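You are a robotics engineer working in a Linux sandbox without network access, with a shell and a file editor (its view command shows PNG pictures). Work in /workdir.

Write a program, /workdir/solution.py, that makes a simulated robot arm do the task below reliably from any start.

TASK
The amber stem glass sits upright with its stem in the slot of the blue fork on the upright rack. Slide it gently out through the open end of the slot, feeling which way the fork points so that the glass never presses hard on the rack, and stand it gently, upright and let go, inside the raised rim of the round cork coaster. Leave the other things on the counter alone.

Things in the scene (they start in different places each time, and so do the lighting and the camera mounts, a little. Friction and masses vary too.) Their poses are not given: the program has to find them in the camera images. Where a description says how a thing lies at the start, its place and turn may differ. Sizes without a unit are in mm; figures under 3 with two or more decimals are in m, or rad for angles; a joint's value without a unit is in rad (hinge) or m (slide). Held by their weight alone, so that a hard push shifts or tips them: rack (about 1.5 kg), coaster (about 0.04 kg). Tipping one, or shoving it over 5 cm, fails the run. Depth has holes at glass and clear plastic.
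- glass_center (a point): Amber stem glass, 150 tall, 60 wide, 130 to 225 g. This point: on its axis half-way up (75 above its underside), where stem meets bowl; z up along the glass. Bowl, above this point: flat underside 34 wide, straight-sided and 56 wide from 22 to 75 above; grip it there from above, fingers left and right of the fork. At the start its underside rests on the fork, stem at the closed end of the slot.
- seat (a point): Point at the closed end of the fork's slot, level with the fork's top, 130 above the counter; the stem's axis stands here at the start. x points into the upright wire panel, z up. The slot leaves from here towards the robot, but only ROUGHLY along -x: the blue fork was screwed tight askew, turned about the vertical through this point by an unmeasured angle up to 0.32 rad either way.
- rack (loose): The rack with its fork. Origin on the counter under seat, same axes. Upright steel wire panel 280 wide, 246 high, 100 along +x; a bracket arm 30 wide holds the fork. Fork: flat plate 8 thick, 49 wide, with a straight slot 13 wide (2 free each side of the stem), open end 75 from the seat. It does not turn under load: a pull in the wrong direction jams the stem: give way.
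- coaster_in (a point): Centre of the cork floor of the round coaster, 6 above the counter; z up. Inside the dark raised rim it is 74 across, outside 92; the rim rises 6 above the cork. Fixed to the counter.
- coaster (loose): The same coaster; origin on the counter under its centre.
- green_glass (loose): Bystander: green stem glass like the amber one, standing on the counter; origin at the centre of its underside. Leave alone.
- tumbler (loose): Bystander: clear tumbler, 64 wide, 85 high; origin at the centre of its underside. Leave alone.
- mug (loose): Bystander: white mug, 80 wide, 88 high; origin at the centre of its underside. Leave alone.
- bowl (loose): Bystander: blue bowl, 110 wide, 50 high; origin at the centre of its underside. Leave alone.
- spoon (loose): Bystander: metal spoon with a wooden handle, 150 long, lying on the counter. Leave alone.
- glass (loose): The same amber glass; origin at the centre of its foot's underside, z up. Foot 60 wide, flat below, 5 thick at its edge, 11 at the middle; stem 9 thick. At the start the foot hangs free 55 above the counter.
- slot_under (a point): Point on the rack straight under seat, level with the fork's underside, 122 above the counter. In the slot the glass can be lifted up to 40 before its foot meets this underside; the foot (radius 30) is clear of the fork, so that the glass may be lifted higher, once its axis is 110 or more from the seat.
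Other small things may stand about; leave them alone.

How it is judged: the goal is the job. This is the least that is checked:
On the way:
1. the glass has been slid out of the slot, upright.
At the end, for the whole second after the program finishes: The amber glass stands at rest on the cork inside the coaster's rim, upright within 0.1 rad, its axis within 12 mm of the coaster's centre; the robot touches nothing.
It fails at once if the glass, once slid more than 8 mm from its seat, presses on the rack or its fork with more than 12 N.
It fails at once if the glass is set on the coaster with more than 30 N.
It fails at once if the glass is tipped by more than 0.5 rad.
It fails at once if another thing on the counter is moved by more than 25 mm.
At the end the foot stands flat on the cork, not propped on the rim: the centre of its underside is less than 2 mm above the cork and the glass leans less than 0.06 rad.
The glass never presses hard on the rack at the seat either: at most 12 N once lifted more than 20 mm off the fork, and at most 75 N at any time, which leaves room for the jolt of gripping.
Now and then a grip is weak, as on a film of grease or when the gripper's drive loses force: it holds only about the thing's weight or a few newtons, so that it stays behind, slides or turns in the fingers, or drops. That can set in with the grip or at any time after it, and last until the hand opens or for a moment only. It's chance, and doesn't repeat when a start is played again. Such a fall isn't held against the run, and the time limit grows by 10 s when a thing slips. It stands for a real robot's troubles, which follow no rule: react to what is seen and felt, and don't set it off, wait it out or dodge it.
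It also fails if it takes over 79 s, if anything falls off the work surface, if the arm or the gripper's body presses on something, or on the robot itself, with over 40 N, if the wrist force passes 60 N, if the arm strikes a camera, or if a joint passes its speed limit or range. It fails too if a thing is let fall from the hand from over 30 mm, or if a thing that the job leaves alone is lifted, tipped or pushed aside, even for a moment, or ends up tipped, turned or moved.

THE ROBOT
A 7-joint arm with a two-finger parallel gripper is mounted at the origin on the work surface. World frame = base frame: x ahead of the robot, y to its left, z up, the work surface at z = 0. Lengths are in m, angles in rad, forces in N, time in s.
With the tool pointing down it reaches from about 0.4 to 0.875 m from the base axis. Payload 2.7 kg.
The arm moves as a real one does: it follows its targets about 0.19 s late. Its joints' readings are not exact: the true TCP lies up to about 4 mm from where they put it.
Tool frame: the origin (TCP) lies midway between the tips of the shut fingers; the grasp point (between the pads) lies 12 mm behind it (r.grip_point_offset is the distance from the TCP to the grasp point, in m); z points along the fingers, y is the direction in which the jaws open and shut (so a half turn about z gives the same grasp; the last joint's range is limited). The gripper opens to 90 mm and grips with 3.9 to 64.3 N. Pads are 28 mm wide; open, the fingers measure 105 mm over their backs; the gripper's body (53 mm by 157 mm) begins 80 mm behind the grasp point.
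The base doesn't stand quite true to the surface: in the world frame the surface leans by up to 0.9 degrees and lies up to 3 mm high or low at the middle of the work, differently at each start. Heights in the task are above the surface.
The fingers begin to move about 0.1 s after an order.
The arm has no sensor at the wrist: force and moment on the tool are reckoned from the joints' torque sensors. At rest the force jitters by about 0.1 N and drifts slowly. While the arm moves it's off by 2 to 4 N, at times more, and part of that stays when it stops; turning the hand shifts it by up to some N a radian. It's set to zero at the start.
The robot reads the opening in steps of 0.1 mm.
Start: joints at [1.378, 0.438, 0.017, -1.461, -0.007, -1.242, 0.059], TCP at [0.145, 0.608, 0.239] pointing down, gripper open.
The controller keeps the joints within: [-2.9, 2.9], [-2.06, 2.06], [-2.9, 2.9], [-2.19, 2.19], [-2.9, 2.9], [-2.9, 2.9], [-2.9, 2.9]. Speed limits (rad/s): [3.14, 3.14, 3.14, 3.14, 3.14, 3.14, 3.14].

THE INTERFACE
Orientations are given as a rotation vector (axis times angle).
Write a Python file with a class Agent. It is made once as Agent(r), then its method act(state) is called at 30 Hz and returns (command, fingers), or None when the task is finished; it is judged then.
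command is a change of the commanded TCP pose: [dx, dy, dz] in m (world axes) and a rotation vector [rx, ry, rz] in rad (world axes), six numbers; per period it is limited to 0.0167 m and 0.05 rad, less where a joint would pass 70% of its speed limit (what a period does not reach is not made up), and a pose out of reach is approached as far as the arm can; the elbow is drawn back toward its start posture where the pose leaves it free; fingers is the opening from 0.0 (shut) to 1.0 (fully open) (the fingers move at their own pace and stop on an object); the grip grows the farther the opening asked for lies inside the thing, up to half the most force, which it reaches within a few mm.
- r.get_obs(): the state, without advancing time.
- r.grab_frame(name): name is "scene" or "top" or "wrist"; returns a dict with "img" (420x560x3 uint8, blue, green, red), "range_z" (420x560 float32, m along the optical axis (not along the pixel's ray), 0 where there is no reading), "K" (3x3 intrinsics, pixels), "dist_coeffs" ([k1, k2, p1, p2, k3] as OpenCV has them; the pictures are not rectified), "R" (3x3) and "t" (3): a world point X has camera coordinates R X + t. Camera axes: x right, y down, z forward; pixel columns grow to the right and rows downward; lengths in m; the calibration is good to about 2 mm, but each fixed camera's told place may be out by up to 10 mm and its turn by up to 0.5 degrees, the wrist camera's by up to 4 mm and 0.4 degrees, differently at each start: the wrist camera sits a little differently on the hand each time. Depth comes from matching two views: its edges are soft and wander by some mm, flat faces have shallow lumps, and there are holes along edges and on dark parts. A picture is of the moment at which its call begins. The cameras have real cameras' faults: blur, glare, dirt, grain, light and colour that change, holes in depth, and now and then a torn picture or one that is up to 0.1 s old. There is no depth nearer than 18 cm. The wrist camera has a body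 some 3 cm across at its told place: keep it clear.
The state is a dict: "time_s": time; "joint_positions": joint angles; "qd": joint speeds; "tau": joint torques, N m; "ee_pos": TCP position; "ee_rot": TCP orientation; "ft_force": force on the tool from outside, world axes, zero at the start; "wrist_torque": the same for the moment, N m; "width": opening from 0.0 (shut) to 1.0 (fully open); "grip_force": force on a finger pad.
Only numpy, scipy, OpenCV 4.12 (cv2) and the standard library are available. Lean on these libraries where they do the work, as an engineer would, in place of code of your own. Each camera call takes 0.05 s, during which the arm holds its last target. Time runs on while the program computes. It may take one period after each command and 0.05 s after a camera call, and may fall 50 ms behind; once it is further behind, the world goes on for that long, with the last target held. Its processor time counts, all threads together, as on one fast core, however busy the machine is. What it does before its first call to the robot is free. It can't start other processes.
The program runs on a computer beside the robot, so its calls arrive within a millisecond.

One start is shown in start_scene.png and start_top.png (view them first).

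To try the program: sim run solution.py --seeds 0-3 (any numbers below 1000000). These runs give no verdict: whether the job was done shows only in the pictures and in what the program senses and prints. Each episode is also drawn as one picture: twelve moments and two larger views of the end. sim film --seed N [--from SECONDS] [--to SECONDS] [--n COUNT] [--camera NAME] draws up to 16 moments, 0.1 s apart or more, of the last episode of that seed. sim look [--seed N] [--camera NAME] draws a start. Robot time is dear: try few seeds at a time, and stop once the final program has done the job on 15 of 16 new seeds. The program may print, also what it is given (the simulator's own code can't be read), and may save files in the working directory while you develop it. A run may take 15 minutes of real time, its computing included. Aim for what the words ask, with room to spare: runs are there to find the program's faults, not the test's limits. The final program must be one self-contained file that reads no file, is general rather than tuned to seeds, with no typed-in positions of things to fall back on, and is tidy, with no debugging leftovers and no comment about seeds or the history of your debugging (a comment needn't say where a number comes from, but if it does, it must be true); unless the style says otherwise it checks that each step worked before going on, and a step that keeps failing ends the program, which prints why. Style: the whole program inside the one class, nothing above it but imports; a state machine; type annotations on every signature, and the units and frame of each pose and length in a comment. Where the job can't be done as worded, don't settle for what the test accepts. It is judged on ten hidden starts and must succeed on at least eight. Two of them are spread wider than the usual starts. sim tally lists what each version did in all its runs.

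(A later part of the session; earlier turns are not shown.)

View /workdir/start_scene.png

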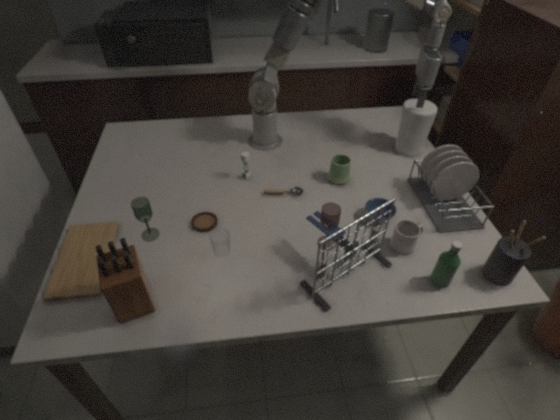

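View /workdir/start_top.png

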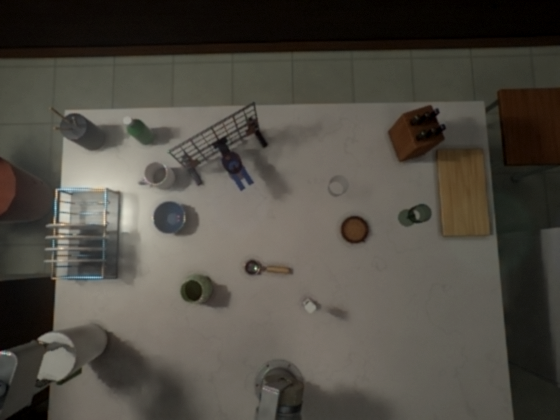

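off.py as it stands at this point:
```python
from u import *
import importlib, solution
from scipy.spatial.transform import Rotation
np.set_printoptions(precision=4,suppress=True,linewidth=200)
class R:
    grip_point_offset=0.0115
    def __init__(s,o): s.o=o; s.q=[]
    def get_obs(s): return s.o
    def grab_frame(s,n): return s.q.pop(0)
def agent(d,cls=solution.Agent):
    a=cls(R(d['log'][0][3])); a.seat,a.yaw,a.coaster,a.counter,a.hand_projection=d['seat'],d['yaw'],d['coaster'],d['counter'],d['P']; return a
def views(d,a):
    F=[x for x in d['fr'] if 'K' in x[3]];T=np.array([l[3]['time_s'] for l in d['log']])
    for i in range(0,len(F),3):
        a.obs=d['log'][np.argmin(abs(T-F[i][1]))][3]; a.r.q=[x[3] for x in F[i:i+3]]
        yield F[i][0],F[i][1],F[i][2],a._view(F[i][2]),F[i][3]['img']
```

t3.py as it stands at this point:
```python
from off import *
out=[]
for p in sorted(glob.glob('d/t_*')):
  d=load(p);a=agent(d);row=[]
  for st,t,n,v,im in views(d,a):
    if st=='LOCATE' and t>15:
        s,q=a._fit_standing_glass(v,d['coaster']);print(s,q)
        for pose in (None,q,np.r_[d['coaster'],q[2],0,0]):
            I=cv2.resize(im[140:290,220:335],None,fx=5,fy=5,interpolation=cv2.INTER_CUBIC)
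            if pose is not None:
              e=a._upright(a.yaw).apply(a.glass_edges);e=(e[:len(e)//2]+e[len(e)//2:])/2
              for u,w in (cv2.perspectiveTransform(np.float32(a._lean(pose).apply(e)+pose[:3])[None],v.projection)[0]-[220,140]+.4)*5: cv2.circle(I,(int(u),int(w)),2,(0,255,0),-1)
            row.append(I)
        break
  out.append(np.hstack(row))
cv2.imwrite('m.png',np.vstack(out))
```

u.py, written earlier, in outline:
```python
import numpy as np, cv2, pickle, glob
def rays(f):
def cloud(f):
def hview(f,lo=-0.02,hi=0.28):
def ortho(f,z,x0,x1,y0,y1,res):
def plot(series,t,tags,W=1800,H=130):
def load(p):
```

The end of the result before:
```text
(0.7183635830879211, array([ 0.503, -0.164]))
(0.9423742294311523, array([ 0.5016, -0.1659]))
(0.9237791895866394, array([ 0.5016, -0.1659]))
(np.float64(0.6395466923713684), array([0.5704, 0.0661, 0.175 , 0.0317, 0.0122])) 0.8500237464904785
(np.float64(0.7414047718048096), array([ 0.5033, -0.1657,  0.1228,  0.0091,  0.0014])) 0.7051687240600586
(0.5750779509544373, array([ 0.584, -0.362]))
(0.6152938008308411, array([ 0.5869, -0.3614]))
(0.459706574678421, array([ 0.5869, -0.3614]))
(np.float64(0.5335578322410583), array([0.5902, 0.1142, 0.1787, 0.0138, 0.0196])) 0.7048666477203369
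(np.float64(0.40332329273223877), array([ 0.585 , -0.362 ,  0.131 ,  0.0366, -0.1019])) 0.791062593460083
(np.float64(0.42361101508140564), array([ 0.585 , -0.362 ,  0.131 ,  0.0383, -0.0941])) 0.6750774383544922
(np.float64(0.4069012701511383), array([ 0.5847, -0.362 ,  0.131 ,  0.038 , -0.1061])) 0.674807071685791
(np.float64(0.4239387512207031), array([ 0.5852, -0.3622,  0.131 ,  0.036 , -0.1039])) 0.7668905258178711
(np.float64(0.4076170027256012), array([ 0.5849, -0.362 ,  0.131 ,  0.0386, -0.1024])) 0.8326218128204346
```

```bash
cd /workdir; mkdir -p old; mv d/t_* old/; cat solution.py devtail.py > dev.py; sim run dev.py --seeds 6,8,9,10,11,12 || sim run dev.py --seeds 8-12
```

```text
seed 6: ran (43.45 s, 1.2 s of it while the program computed)
  peaks (forces smoothed over 0.04 s; joint_speed as a share of its limit): {'wrist_N': 11.05, 'joint_speed': 0.36}
  printed:
    32.1 s, LOCATE: glass is 18 mm off the centre and leans 0.12 rad
    The glass stands on the cork, 5.6 mm from the centre.
    | SURVEY@0.0 sf0.53 sc0.57 | MEASURE_COASTER@1.0 sc0.61 C0.31[ 0.5873 -0.3618] sc0.46 C0.23[ 0.5868 -0.362 ] | MEASURE_FORK@8.0 sf0.60 F0.39[0.59  0.115 0.317] e[-0.2 -0.5  0. ] | LOCATE@10.5 S0.61[590 114 179   7  13] | GRIP@12.4 G0.57[-1 -1 10  0  0] | LIFT@15.0 G0.56[ 0  0 11  0  0] | SLIDE@15.8 | CARRY@20.4 route [[0.46, 0.07], [0.53, -0.27], [0.59, -0.36]] h0.032 | SET_DOWN@27.0 held[-0.4 -0.4 10.5  0.  17.7] gap0.5 | RELEASE@30.1 | LOCATE@30.7 S0.39[ 589 -357  128  119   25] C0.26[ 0.587  -0.3613] !!glass is 18 mm off the centre and leans 0.12 rad | GRIP@32.1 G0.36[  0  -4  11   0 -14] | LIFT@34.7 G0.33[  0   0  12   0 -14] | CARRY@35.5 route [[0.59, -0.36], [0.59, -0.36], [0.59, -0.36]] h0.025 | SET_DOWN@36.7 held[  0.3   0.1  11.7   0.  -13.6] gap1.2 | RELEASE@39.3 | LOCATE@39.9 S0.39[ 585 -365  128   -1   13] C0.25[ 0.5864 -0.3601] | DONE@41.4
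    peakF {'GRIP': 3.5, 'LIFT': 4.5, 'SLIDE': 3.1, 'CARRY': 3.0, 'SET_DOWN': 10.5}
    watch n 84 min stay 0.27 max gain 0.18
    /workdir/d/t_0.590_+0.115_8313.pkl
seed 8: ran (40.19 s, 1.06 s of it while the program computed)
  peaks (forces smoothed over 0.04 s; joint_speed as a share of its limit): {'wrist_N': 7.19, 'joint_speed': 0.36}
  printed:
    15.4 s, LIFT: the glass stayed behind
    The glass stands on the cork, 1.7 mm from the centre.
    | SURVEY@0.0 sf0.64 sc0.67 | MEASURE_COASTER@1.1 sc0.96 C0.45[ 0.5606 -0.3016] sc0.96 C0.45[ 0.5606 -0.3006] | MEASURE_FORK@7.8 sf0.65 F0.62[0.545 0.12  0.379] e[-0.7  0.7  0. ] | LOCATE@10.1 S0.68[545 120 173  11  18] | GRIP@12.0 G0.59[-1  0 10  0  0] | LIFT@14.6 G0.65[0 1 4 0 0] !!the glass stayed behind | RECOVER@15.4 G0.55[-2  0  0  0 33] | SET_DOWN@15.6 held[-1.9 -0.4  0.4  0.  32.8] gap-5.5 | RELEASE@17.6 | LOCATE@18.2 S0.69[543 121 173  10   8] | GRIP@19.7 G0.62[-1  0 10  0  0] | LIFT@22.3 G0.60[ 1  1 12  0  0] | SLIDE@23.1 | CARRY@27.8 route [[0.41, 0.07], [0.45, -0.05], [0.56, -0.3]] h0.032 | SET_DOWN@33.8 held[ 1.4  0.8 12.8  0.  22.4] gap3.1 | RELEASE@36.3 | LOCATE@36.9 S0.66[ 563 -301  123   -8    3] C0.42[ 0.5611 -0.301 ] | DONE@38.3
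    peakF {'GRIP': 3.4, 'LIFT': 2.7, 'SLIDE': 2.4, 'CARRY': 2.8, 'SET_DOWN': 8.0}
    watch n 66 min stay 0.48 max gain 0.07
    /workdir/d/t_0.545_+0.120_8306.pkl
seed 9: ran (28.05 s, 0.52 s of it while the program computed)
  peaks (forces smoothed over 0.04 s; joint_speed as a share of its limit): {'wrist_N': 5.55, 'joint_speed': 0.37}
  printed:
    The glass stands on the cork, 3.3 mm from the centre.
    | SURVEY@0.0 sf0.56 sc0.79 | MEASURE_COASTER@1.0 sc0.95 C0.46[ 0.5309 -0.1607] sc0.94 C0.44[ 0.5308 -0.1631] | MEASURE_FORK@7.1 sf0.65 F0.56[ 0.585 -0.011  0.103] e[ 1.9 -1.6  0. ] | LOCATE@8.5 S0.63[585 -12 173  17  11] | GRIP@10.3 G0.59[-1 -1 10  0  0] | LIFT@12.8 G0.61[-1  0 11  0  0] | SLIDE@13.6 | CARRY@18.2 route [[0.45, -0.03], [0.45, -0.09], [0.53, -0.16]] h0.032 | SET_DOWN@21.6 held[-0.5  0.5 11.1  0.  14.7] gap1.5 | RELEASE@24.4 | LOCATE@25.0 S0.53[ 531 -162  124  -10    1] C0.40[ 0.5276 -0.1614] | DONE@26.5
    peakF {'GRIP': 1.9, 'LIFT': 4.9, 'SLIDE': 3.8, 'CARRY': 2.3, 'SET_DOWN': 6.7}
    watch n 52 min stay 0.33 max gain 0.07
    /workdir/d/t_0.585_-0.011_8246.pkl
seed 10: ran (32.01 s, 0.64 s of it while the program computed)
  peaks (forces smoothed over 0.04 s; joint_speed as a share of its limit): {'wrist_N': 3.74, 'joint_speed': 0.37}
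  printed:
    The glass stands on the cork, 2.8 mm from the centre.
    | SURVEY@0.0 sf0.55 sc0.71 | MEASURE_COASTER@1.0 sc0.95 C0.51[ 0.4975 -0.2766] sc0.96 C0.49[ 0.4999 -0.2736] | MEASURE_FORK@7.5 sf0.63 F0.62[0.714 0.095 0.177] e[-0.9  3.9  0. ] | LOCATE@9.7 S0.66[714  93 174  35  23] | GRIP@11.6 G0.60[0 0 9 0 0] | LIFT@14.2 G0.60[-1 -1  8  0  0] | SLIDE@15.0 | CARRY@19.6 route [[0.58, 0.07], [0.55, 0.03], [0.5, -0.28]] h0.025 | SET_DOWN@25.1 held[-0.8 -0.8  7.6  0.  23.3] gap-2.1 | RELEASE@28.3 | LOCATE@28.9 S0.72[ 505 -276  124    1   11] C0.47[ 0.5011 -0.2769] | DONE@30.4
    peakF {'GRIP': 2.5, 'LIFT': 3.4, 'SLIDE': 4.1, 'CARRY': 2.7, 'SET_DOWN': 6.3}
    watch n 62 min stay 0.54 max gain 0.07
    /workdir/d/t_0.714_+0.095_8256.pkl
seed 11: ran (35.01 s, 0.51 s of it while the program computed)
  peaks (forces smoothed over 0.04 s; joint_speed as a share of its limit): {'wrist_N': 19.3, 'joint_speed': 0.37}
  printed:
    The glass stands on the cork, 2.0 mm from the centre.
    | SURVEY@0.0 sf0.60 sc0.53 | MEASURE_COASTER@0.9 sc0.71 C0.27[ 0.4005 -0.3173] sc0.78 C0.31[ 0.3982 -0.3146] | MEASURE_FORK@7.5 sf0.63 F0.59[ 0.553  0.178 -0.506] e[-2.6 -2.6  0. ] | LOCATE@10.4 S0.69[552 177 168   7 -12] | GRIP@12.3 G0.62[-1 -1  8  0  0] | LIFT@14.9 G0.65[0 2 9 0 0] | SLIDE@15.7 | CARRY@20.3 route [[0.43, 0.25], [0.39, 0.15], [0.4, -0.31]] h0.032 | SET_DOWN@28.2 held[0.1 1.5 9.3 0.  5.6] gap-0.8 | RELEASE@31.4 | LOCATE@32.0 S0.59[ 403 -314  120   -8    3] C0.31[ 0.401  -0.3132] | DONE@33.4
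    peakF {'GRIP': 2.3, 'LIFT': 3.1, 'SLIDE': 4.5, 'CARRY': 3.6, 'SET_DOWN': 14.7}
    watch n 76 min stay 0.53 max gain 0.02
    /workdir/d/t_0.553_+0.178_8443.pkl
seed 12: ran (35.43 s, 0.82 s of it while the program computed)
  peaks (forces smoothed over 0.04 s; joint_speed as a share of its limit): {'wrist_N': 16.42, 'joint_speed': 0.36}
  printed:
    The glass stands on the cork, 1.3 mm from the centre.
    | SURVEY@0.0 sf0.56 sc0.68 | MEASURE_COASTER@1.0 sc0.96 C0.52[ 0.4884 -0.3583] sc0.95 C0.57[ 0.4905 -0.3592] | MEASURE_FORK@7.9 sf0.64 F0.59[ 0.543  0.168 -0.244] e[1.5 1.9 0. ] | LOCATE@10.7 S0.73[541 166 174 -19   6] | GRIP@12.6 G0.61[ 0  1 11  0  0] | LIFT@15.3 G0.63[ 0 -1 12  0  0] | SLIDE@16.1 | CARRY@20.8 route [[0.41, 0.2], [0.37, -0.19], [0.49, -0.36]] h0.033 | SET_DOWN@29.1 held[ 1.1 -1.3 11.6  0.  12.9] gap1.8 | RELEASE@31.8 | LOCATE@32.4 S0.83[ 489 -360  127   -8   -4] C0.55[ 0.4885 -0.3607] | DONE@33.8
    peakF {'GRIP': 2.9, 'LIFT': 4.7, 'SLIDE': 4.1, 'CARRY': 3.2, 'SET_DOWN': 13.5}
    watch n 79 min stay 0.57 max gain 0.03
    /workdir/d/t_0.543_+0.168_8455.pkl
seed 6 drawn, picture: /workdir/pics/film_17_6.png
seed 8 drawn, picture: /workdir/pics/film_17_8.png
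seed 9 drawn, picture: /workdir/pics/film_17_9.png
seed 10 drawn, picture: /workdir/pics/film_17_10.png
seed 11 drawn, picture: /workdir/pics/film_17_11.png
seed 12 drawn, picture: /workdir/pics/film_17_12.png
6 run
```

```bash
cd /workdir; cat > t3.py <<'E'
from off import *
import sys
out=[]
for p in sys.argv[1:]:
  d=load(p);a=agent(d);row=[]
  for st,t,n,v,im in views(d,a):
    if st=='LOCATE' and t>21:
        s,q=a._fit_standing_glass(v,d['coaster']);print(s,q)
        for pose in (None,q):
            I=cv2.resize(im[140:290,220:335],None,fx=4,fy=4,interpolation=cv2.INTER_CUBIC)
            if pose is not None:
              e=a._upright(a.yaw).apply(a.glass_edges);e=(e[:len(e)//2]+e[len(e)//2:])/2
              for u,w in (cv2.perspectiveTransform(np.float32(a._lean(pose).apply(e)+pose[:3])[None],v.projection)[0]-[220,140]+.4)*4: cv2.circle(I,(int(u),int(w)),1,(0,255,0),-1)
            out.append(I)
while len(out)%4: out.append(0*out[0])
cv2.imwrite('m.png',np.vstack([np.hstack(out[i:i+4]) for i in range(0,len(out),4)]))
E
cat > t5.py <<'E'
from off import *
import sys
pl=[]
for p in sys.argv[1:]:
    d=load(p);L=[l for l in d['log'] if l[3]['time_s']>12];t=[l[3]['time_s'] for l in L];g=lambda k:np.array([l[3][k] for l in L])
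    print(p,g('joint_positions').min(0),g('joint_positions').max(0))
    pl.append(plot([(('F',-8,16),g('ft_force')-g('ft_force')[15]),(('err',-10,10),1e3*(g('ee_pos')-np.array([l[1] for l in L]))),('z',g('ee_pos')[:,2]),('grip',g('grip_force'))],t,[l[0][:5] for l in L],H=110))
cv2.imwrite('m2.png',np.vstack(pl))
E
python3 t3.py d/t_0.590* d/t_0.585* d/t_0.714*; python3 t5.py d/t_0.590* d/t_0.553* d/t_0.543* d/t_0.545*; python3 -c "
from u import *
cv2.imwrite('m3.png',np.vstack([mapimg(load(glob.glob(p)[0])) for p in ('d/t_0.590*','d/t_0.553*','d/t_0.543*')]))"
```

View /workdir/m.png

View /workdir/m2.png

View /workdir/m3.png

```text
0.35685306787490845 [ 0.5892 -0.361   0.128  -0.0016  0.0167]
0.3678695261478424 [ 0.5857 -0.365   0.128  -0.0043  0.0136]
0.578243613243103 [ 0.5328 -0.163   0.1244 -0.0097  0.0036]
0.7331503629684448 [ 0.5036 -0.2723  0.1236  0.0036  0.0147]
d/t_0.590_+0.115_8313.pkl [-0.5349  0.2358 -0.1372 -1.9776 -0.0276 -1.2281 -0.8374] [ 0.2919  0.6575  0.0491 -1.3295  0.0627 -0.9119 -0.0541]
d/t_0.553_+0.178_8443.pkl [-0.5077  0.1684 -0.3422 -2.1241 -0.0206 -1.1885 -0.2087] [ 0.6126  0.4259  0.0521 -1.5967  0.1357 -0.852   1.0791]
d/t_0.543_+0.168_8455.pkl [-0.5497  0.1556 -0.3728 -2.1307 -0.0119 -1.192  -0.4266] [ 0.5819  0.5334  0.0327 -1.5635  0.1405 -0.8589  0.7601]
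d/t_0.545_+0.120_8306.pkl [-0.4365  0.169  -0.1821 -2.0818 -0.0058 -1.1805 -0.8617] [ 0.3449  0.5795  0.013  -1.4887  0.0771 -0.8679 -0.0996]
```

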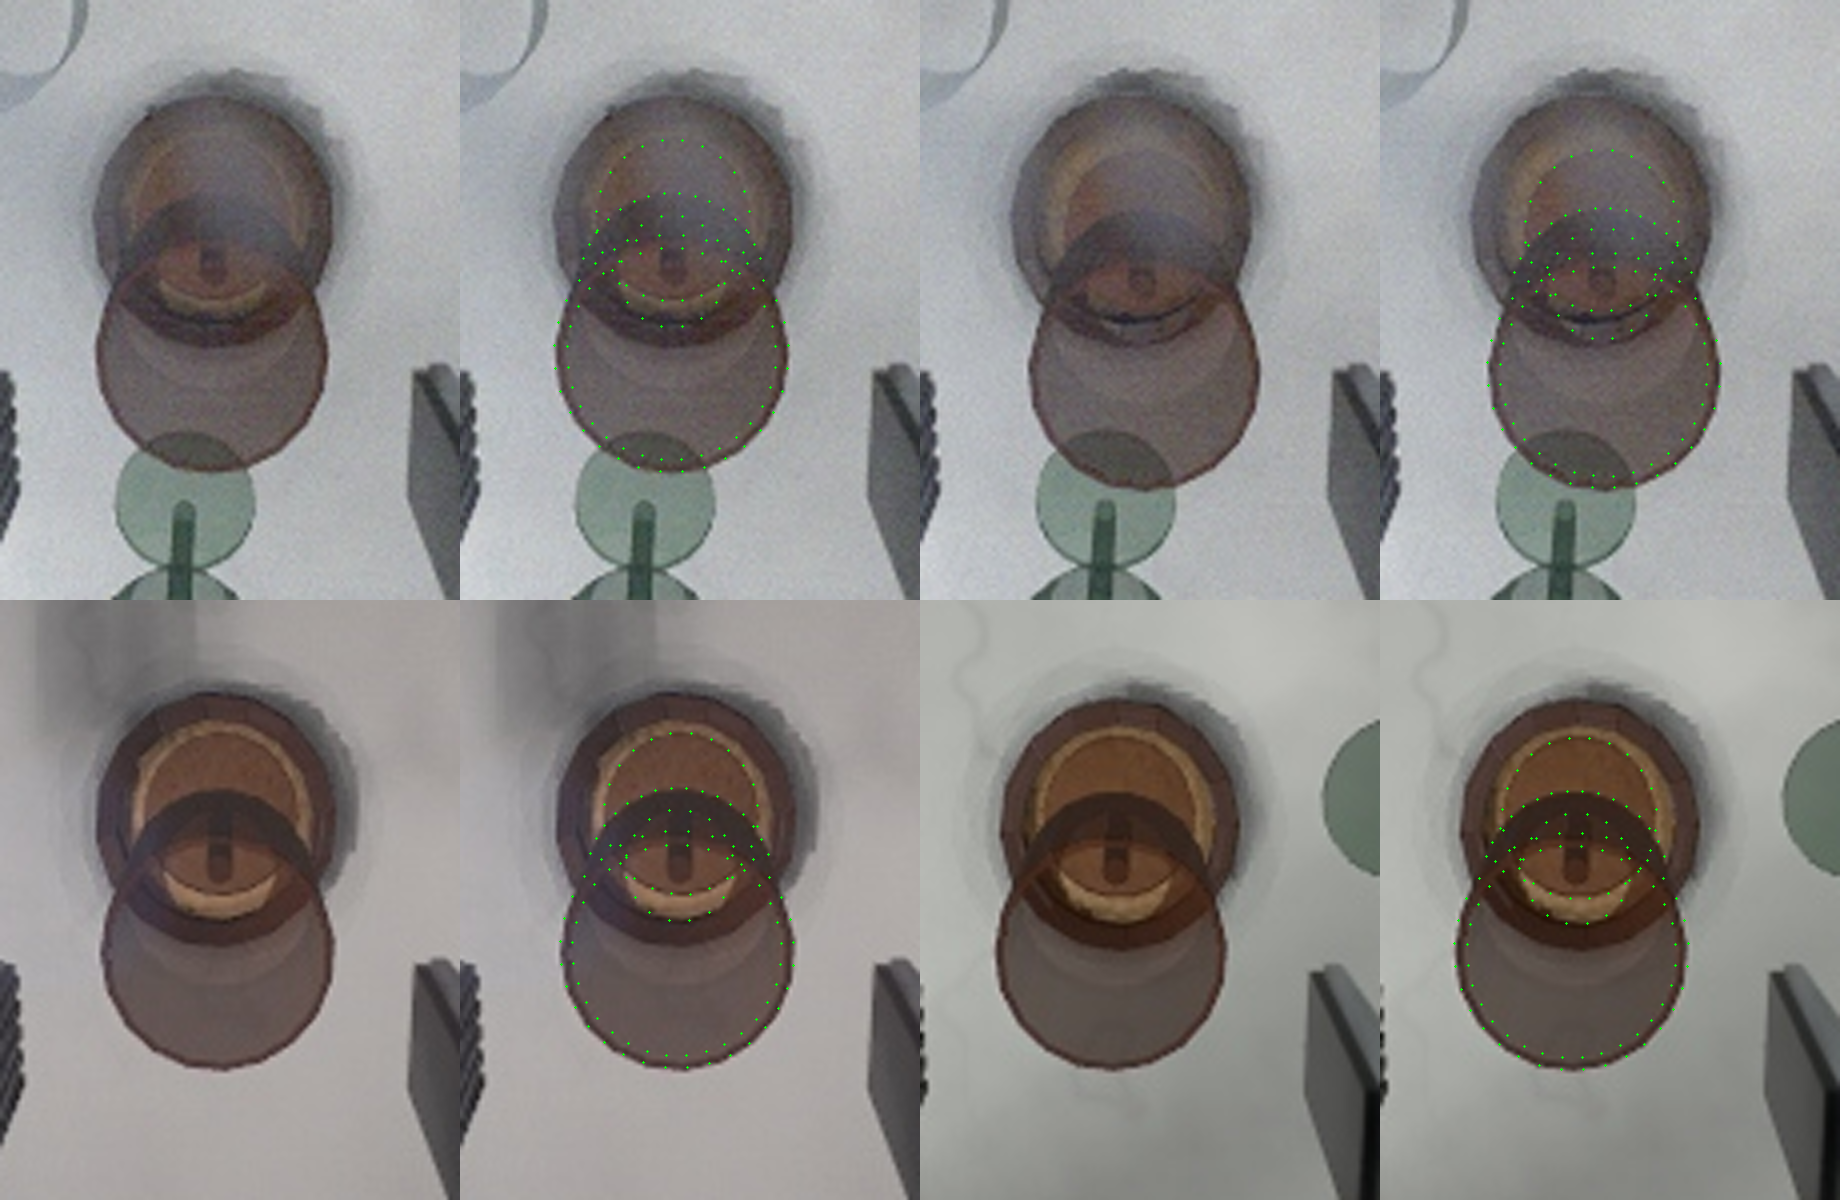

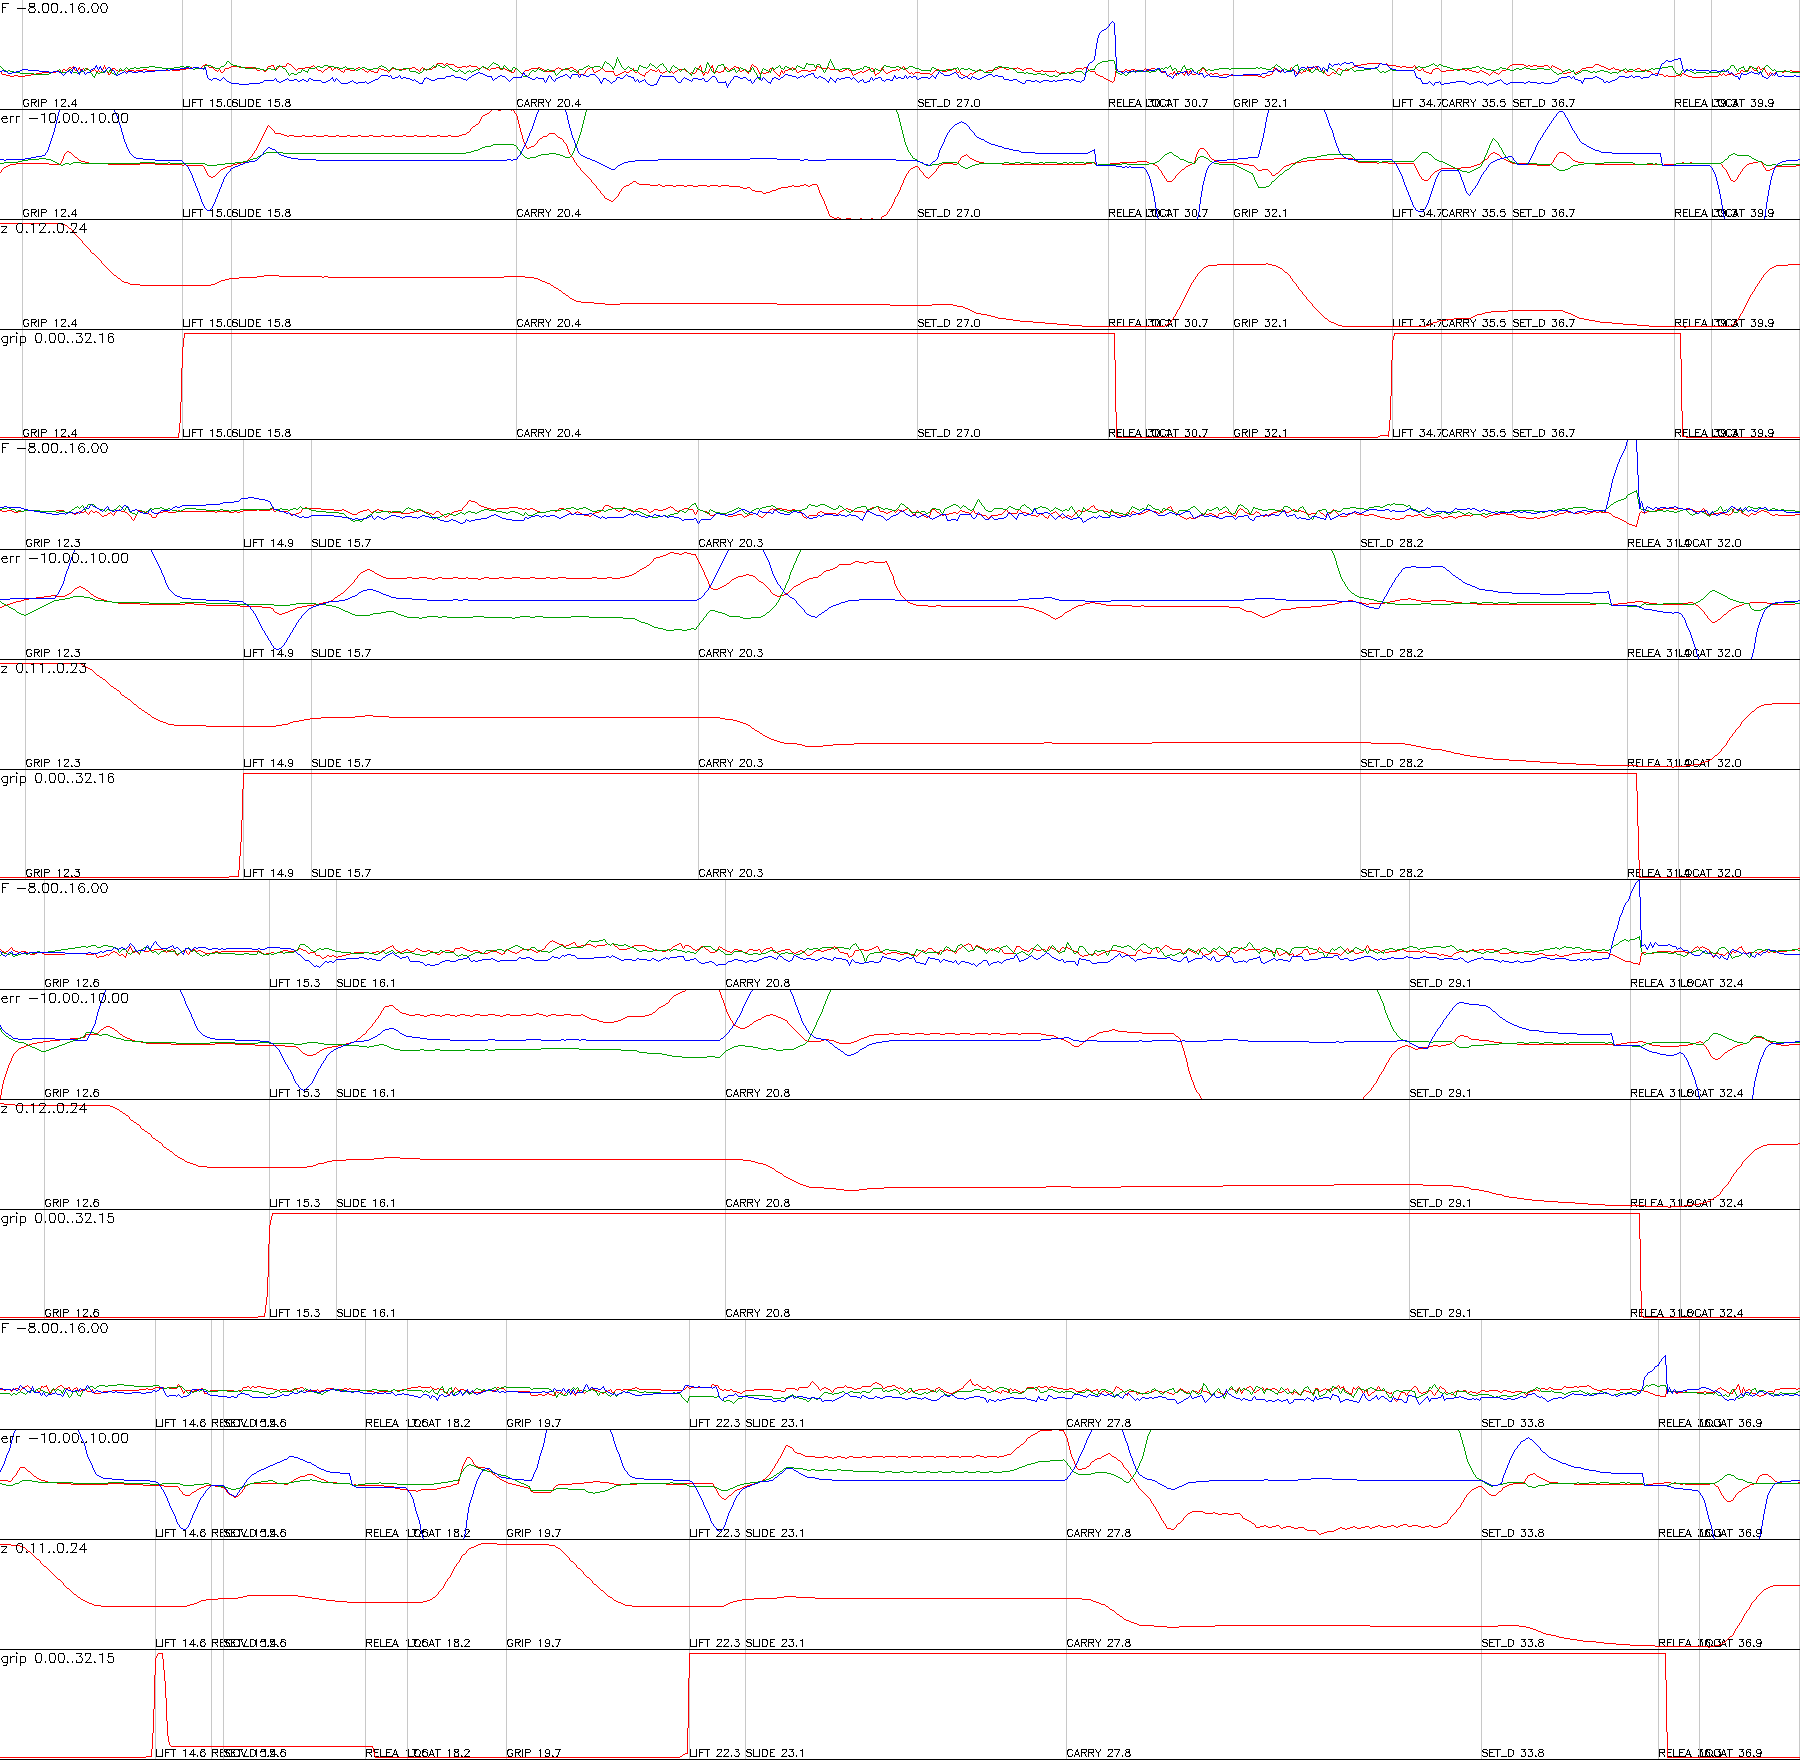

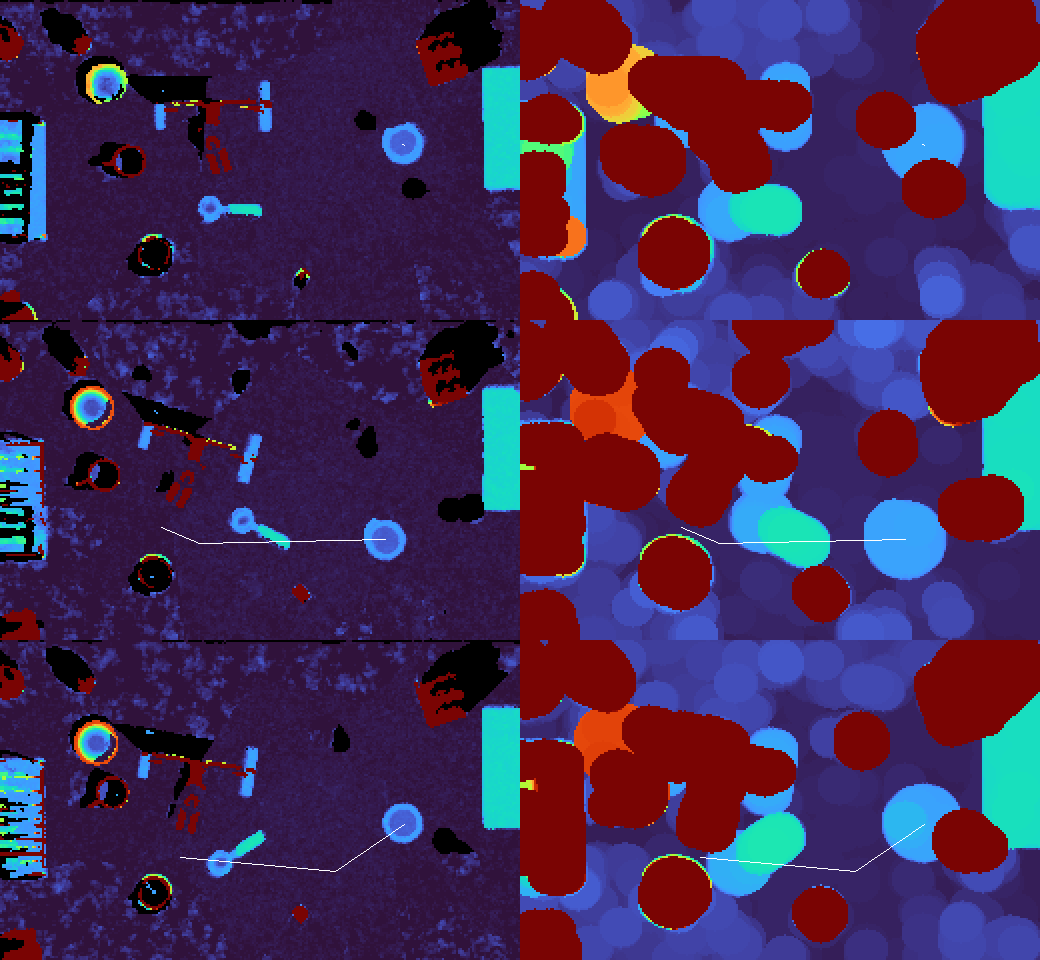

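```bash
cd /workdir; python3 -c "
from off import *
for p in ('d/t_0.553*','d/t_0.543*'):
  d=load(glob.glob(p)[0]);L=d['log'];i=[k for k,l in enumerate(L) if l[0]=='RELEASE'][0]
  for l in L[i-22:i+10]: print(l[0],l[3]['time_s'],round(l[1][2]*1e3,2),round(l[3]['ee_pos'][2]*1e3,2),l[3]['ft_force'].round(1),round(l[3]['grip_force']))
"
```

```text
SET_DOWN 30.6333 110.0 112.12 [-1.6  3.4  0.4] 32
SET_DOWN 30.6667 109.79 111.94 [-1.8  3.5  0.3] 32
SET_DOWN 30.7 109.59 111.75 [-1.8  3.7 -0. ] 32
SET_DOWN 30.7333 109.39 111.56 [-2.   3.8 -0.1] 32
SET_DOWN 30.7667 109.19 111.39 [-2.   3.7  0.4] 32
SET_DOWN 30.8 108.99 111.21 [-1.9  3.8  0.3] 32
SET_DOWN 30.8333 108.79 111.03 [-1.7  3.8  0.5] 32
SET_DOWN 30.8667 108.59 110.85 [-2.2  3.8  0.5] 32
SET_DOWN 30.9 108.39 110.68 [-2.   3.5  0.2] 32
SET_DOWN 30.9333 108.19 110.5 [-1.8  3.4  0.2] 32
SET_DOWN 30.9667 107.99 110.33 [-1.6  3.2  0.4] 32
SET_DOWN 31.0 107.79 110.16 [-1.8  3.2  0.4] 32
SET_DOWN 31.0333 107.59 109.98 [-1.6  3.2  0.4] 32
SET_DOWN 31.0667 107.39 109.81 [-1.8  3.   0.5] 32
SET_DOWN 31.1 107.19 109.65 [-1.7  3.4  0.3] 32
SET_DOWN 31.1333 106.99 109.53 [-1.8  3.9  3.1] 32
SET_DOWN 31.1667 109.49 109.49 [-2.3  4.6  6.2] 32
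SET_DOWN 31.2 109.49 109.49 [-2.6  4.9  8.1] 32
SET_DOWN 31.2333 109.49 109.46 [-2.8  5.2 10.2] 32
SET_DOWN 31.2667 109.49 109.45 [-3.2  5.4 11.9] 32
SET_DOWN 31.3 109.49 109.45 [-3.7  5.7 13.4] 32
SET_DOWN 31.3333 109.49 109.43 [-3.9  6.  15.1] 32
RELEASE 31.3667 109.49 109.43 [-4.4  6.5 16.7] 32
RELEASE 31.4 109.49 109.42 [-4.5  7.2 18.4] 32
RELEASE 31.4333 109.49 109.41 [-4.8  7.4 20. ] 32
RELEASE 31.4667 109.49 109.4 [-4.9  7.9 21.8] 32
RELEASE 31.5 109.49 109.05 [-2.  4.  1.] 0
RELEASE 31.5333 109.49 108.97 [-1.6  3.4  2.5] 0
RELEASE 31.5667 109.49 108.69 [-2.   3.3  0. ] 0
RELEASE 31.6 109.49 108.66 [-1.5  3.2  1.4] 0
RELEASE 31.6333 109.49 108.55 [-1.5  3.   0.8] 0
RELEASE 31.6667 109.49 108.45 [-1.5  3.   0.8] 0
SET_DOWN 31.0333 118.64 120.78 [-0.8  3.6 -2.1] 32
SET_DOWN 31.0667 118.44 120.57 [-0.6  3.4 -2. ] 32
SET_DOWN 31.1 118.24 120.36 [-0.6  3.6 -1.9] 32
SET_DOWN 31.1333 118.04 120.13 [-0.7  3.6 -1.7] 32
SET_DOWN 31.1667 117.84 119.91 [-0.5  3.2 -1.9] 32
SET_DOWN 31.2 117.64 119.71 [-0.3  2.9 -1.8] 32
SET_DOWN 31.2333 117.44 119.5 [-0.4  3.2 -2. ] 32
SET_DOWN 31.2667 117.24 119.29 [-0.3  3.1 -1.6] 32
SET_DOWN 31.3 117.04 119.1 [-0.2  2.8 -1.9] 32
SET_DOWN 31.3333 116.84 118.89 [-0.2  2.9 -1.7] 32
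SET_DOWN 31.3667 116.64 118.69 [-0.3  2.8 -1.8] 32
SET_DOWN 31.4 116.44 118.48 [-0.5  2.8 -1.7] 32
SET_DOWN 31.4333 116.24 118.29 [-0.4  3.  -1.5] 32
SET_DOWN 31.4667 116.04 118.1 [-0.5  2.9 -1.5] 32
SET_DOWN 31.5 115.84 117.91 [-0.6  2.9 -1.7] 32
SET_DOWN 31.5333 115.64 117.77 [-0.8  3.3  1. ] 32
SET_DOWN 31.5667 117.74 117.74 [-1.2  3.9  4. ] 32
SET_DOWN 31.6 117.74 117.72 [-1.5  4.3  5.6] 32
SET_DOWN 31.6333 117.74 117.69 [-1.8  4.8  7.7] 32
SET_DOWN 31.6667 117.74 117.69 [-2.1  5.1  9.4] 32
SET_DOWN 31.7 117.74 117.68 [-2.4  5.4 11.2] 32
SET_DOWN 31.7333 117.74 117.67 [-2.4  4.9 11.9] 32
RELEASE 31.7667 117.74 117.66 [-2.6  5.5 13.2] 32
RELEASE 31.8 117.74 117.66 [-2.8  5.5 14.6] 32
RELEASE 31.8333 117.74 117.63 [-3.   5.7 16. ] 32
RELEASE 31.8667 117.74 117.62 [-3.1  6.  17.5] 32
RELEASE 31.9 117.74 117.26 [-0.6  2.6  1.3] 0
RELEASE 31.9333 117.74 117.01 [-0.4  1.9  1.7] 0
RELEASE 31.9667 117.74 116.65 [-0.6  2.1  0.4] 0
RELEASE 32.0 117.74 116.53 [-0.5  2.2  2.1] 0
RELEASE 32.0333 117.74 116.29 [-0.7  2.4  1.1] 0
RELEASE 32.0667 117.74 116.21 [-0.5  2.4  2. ] 0
```

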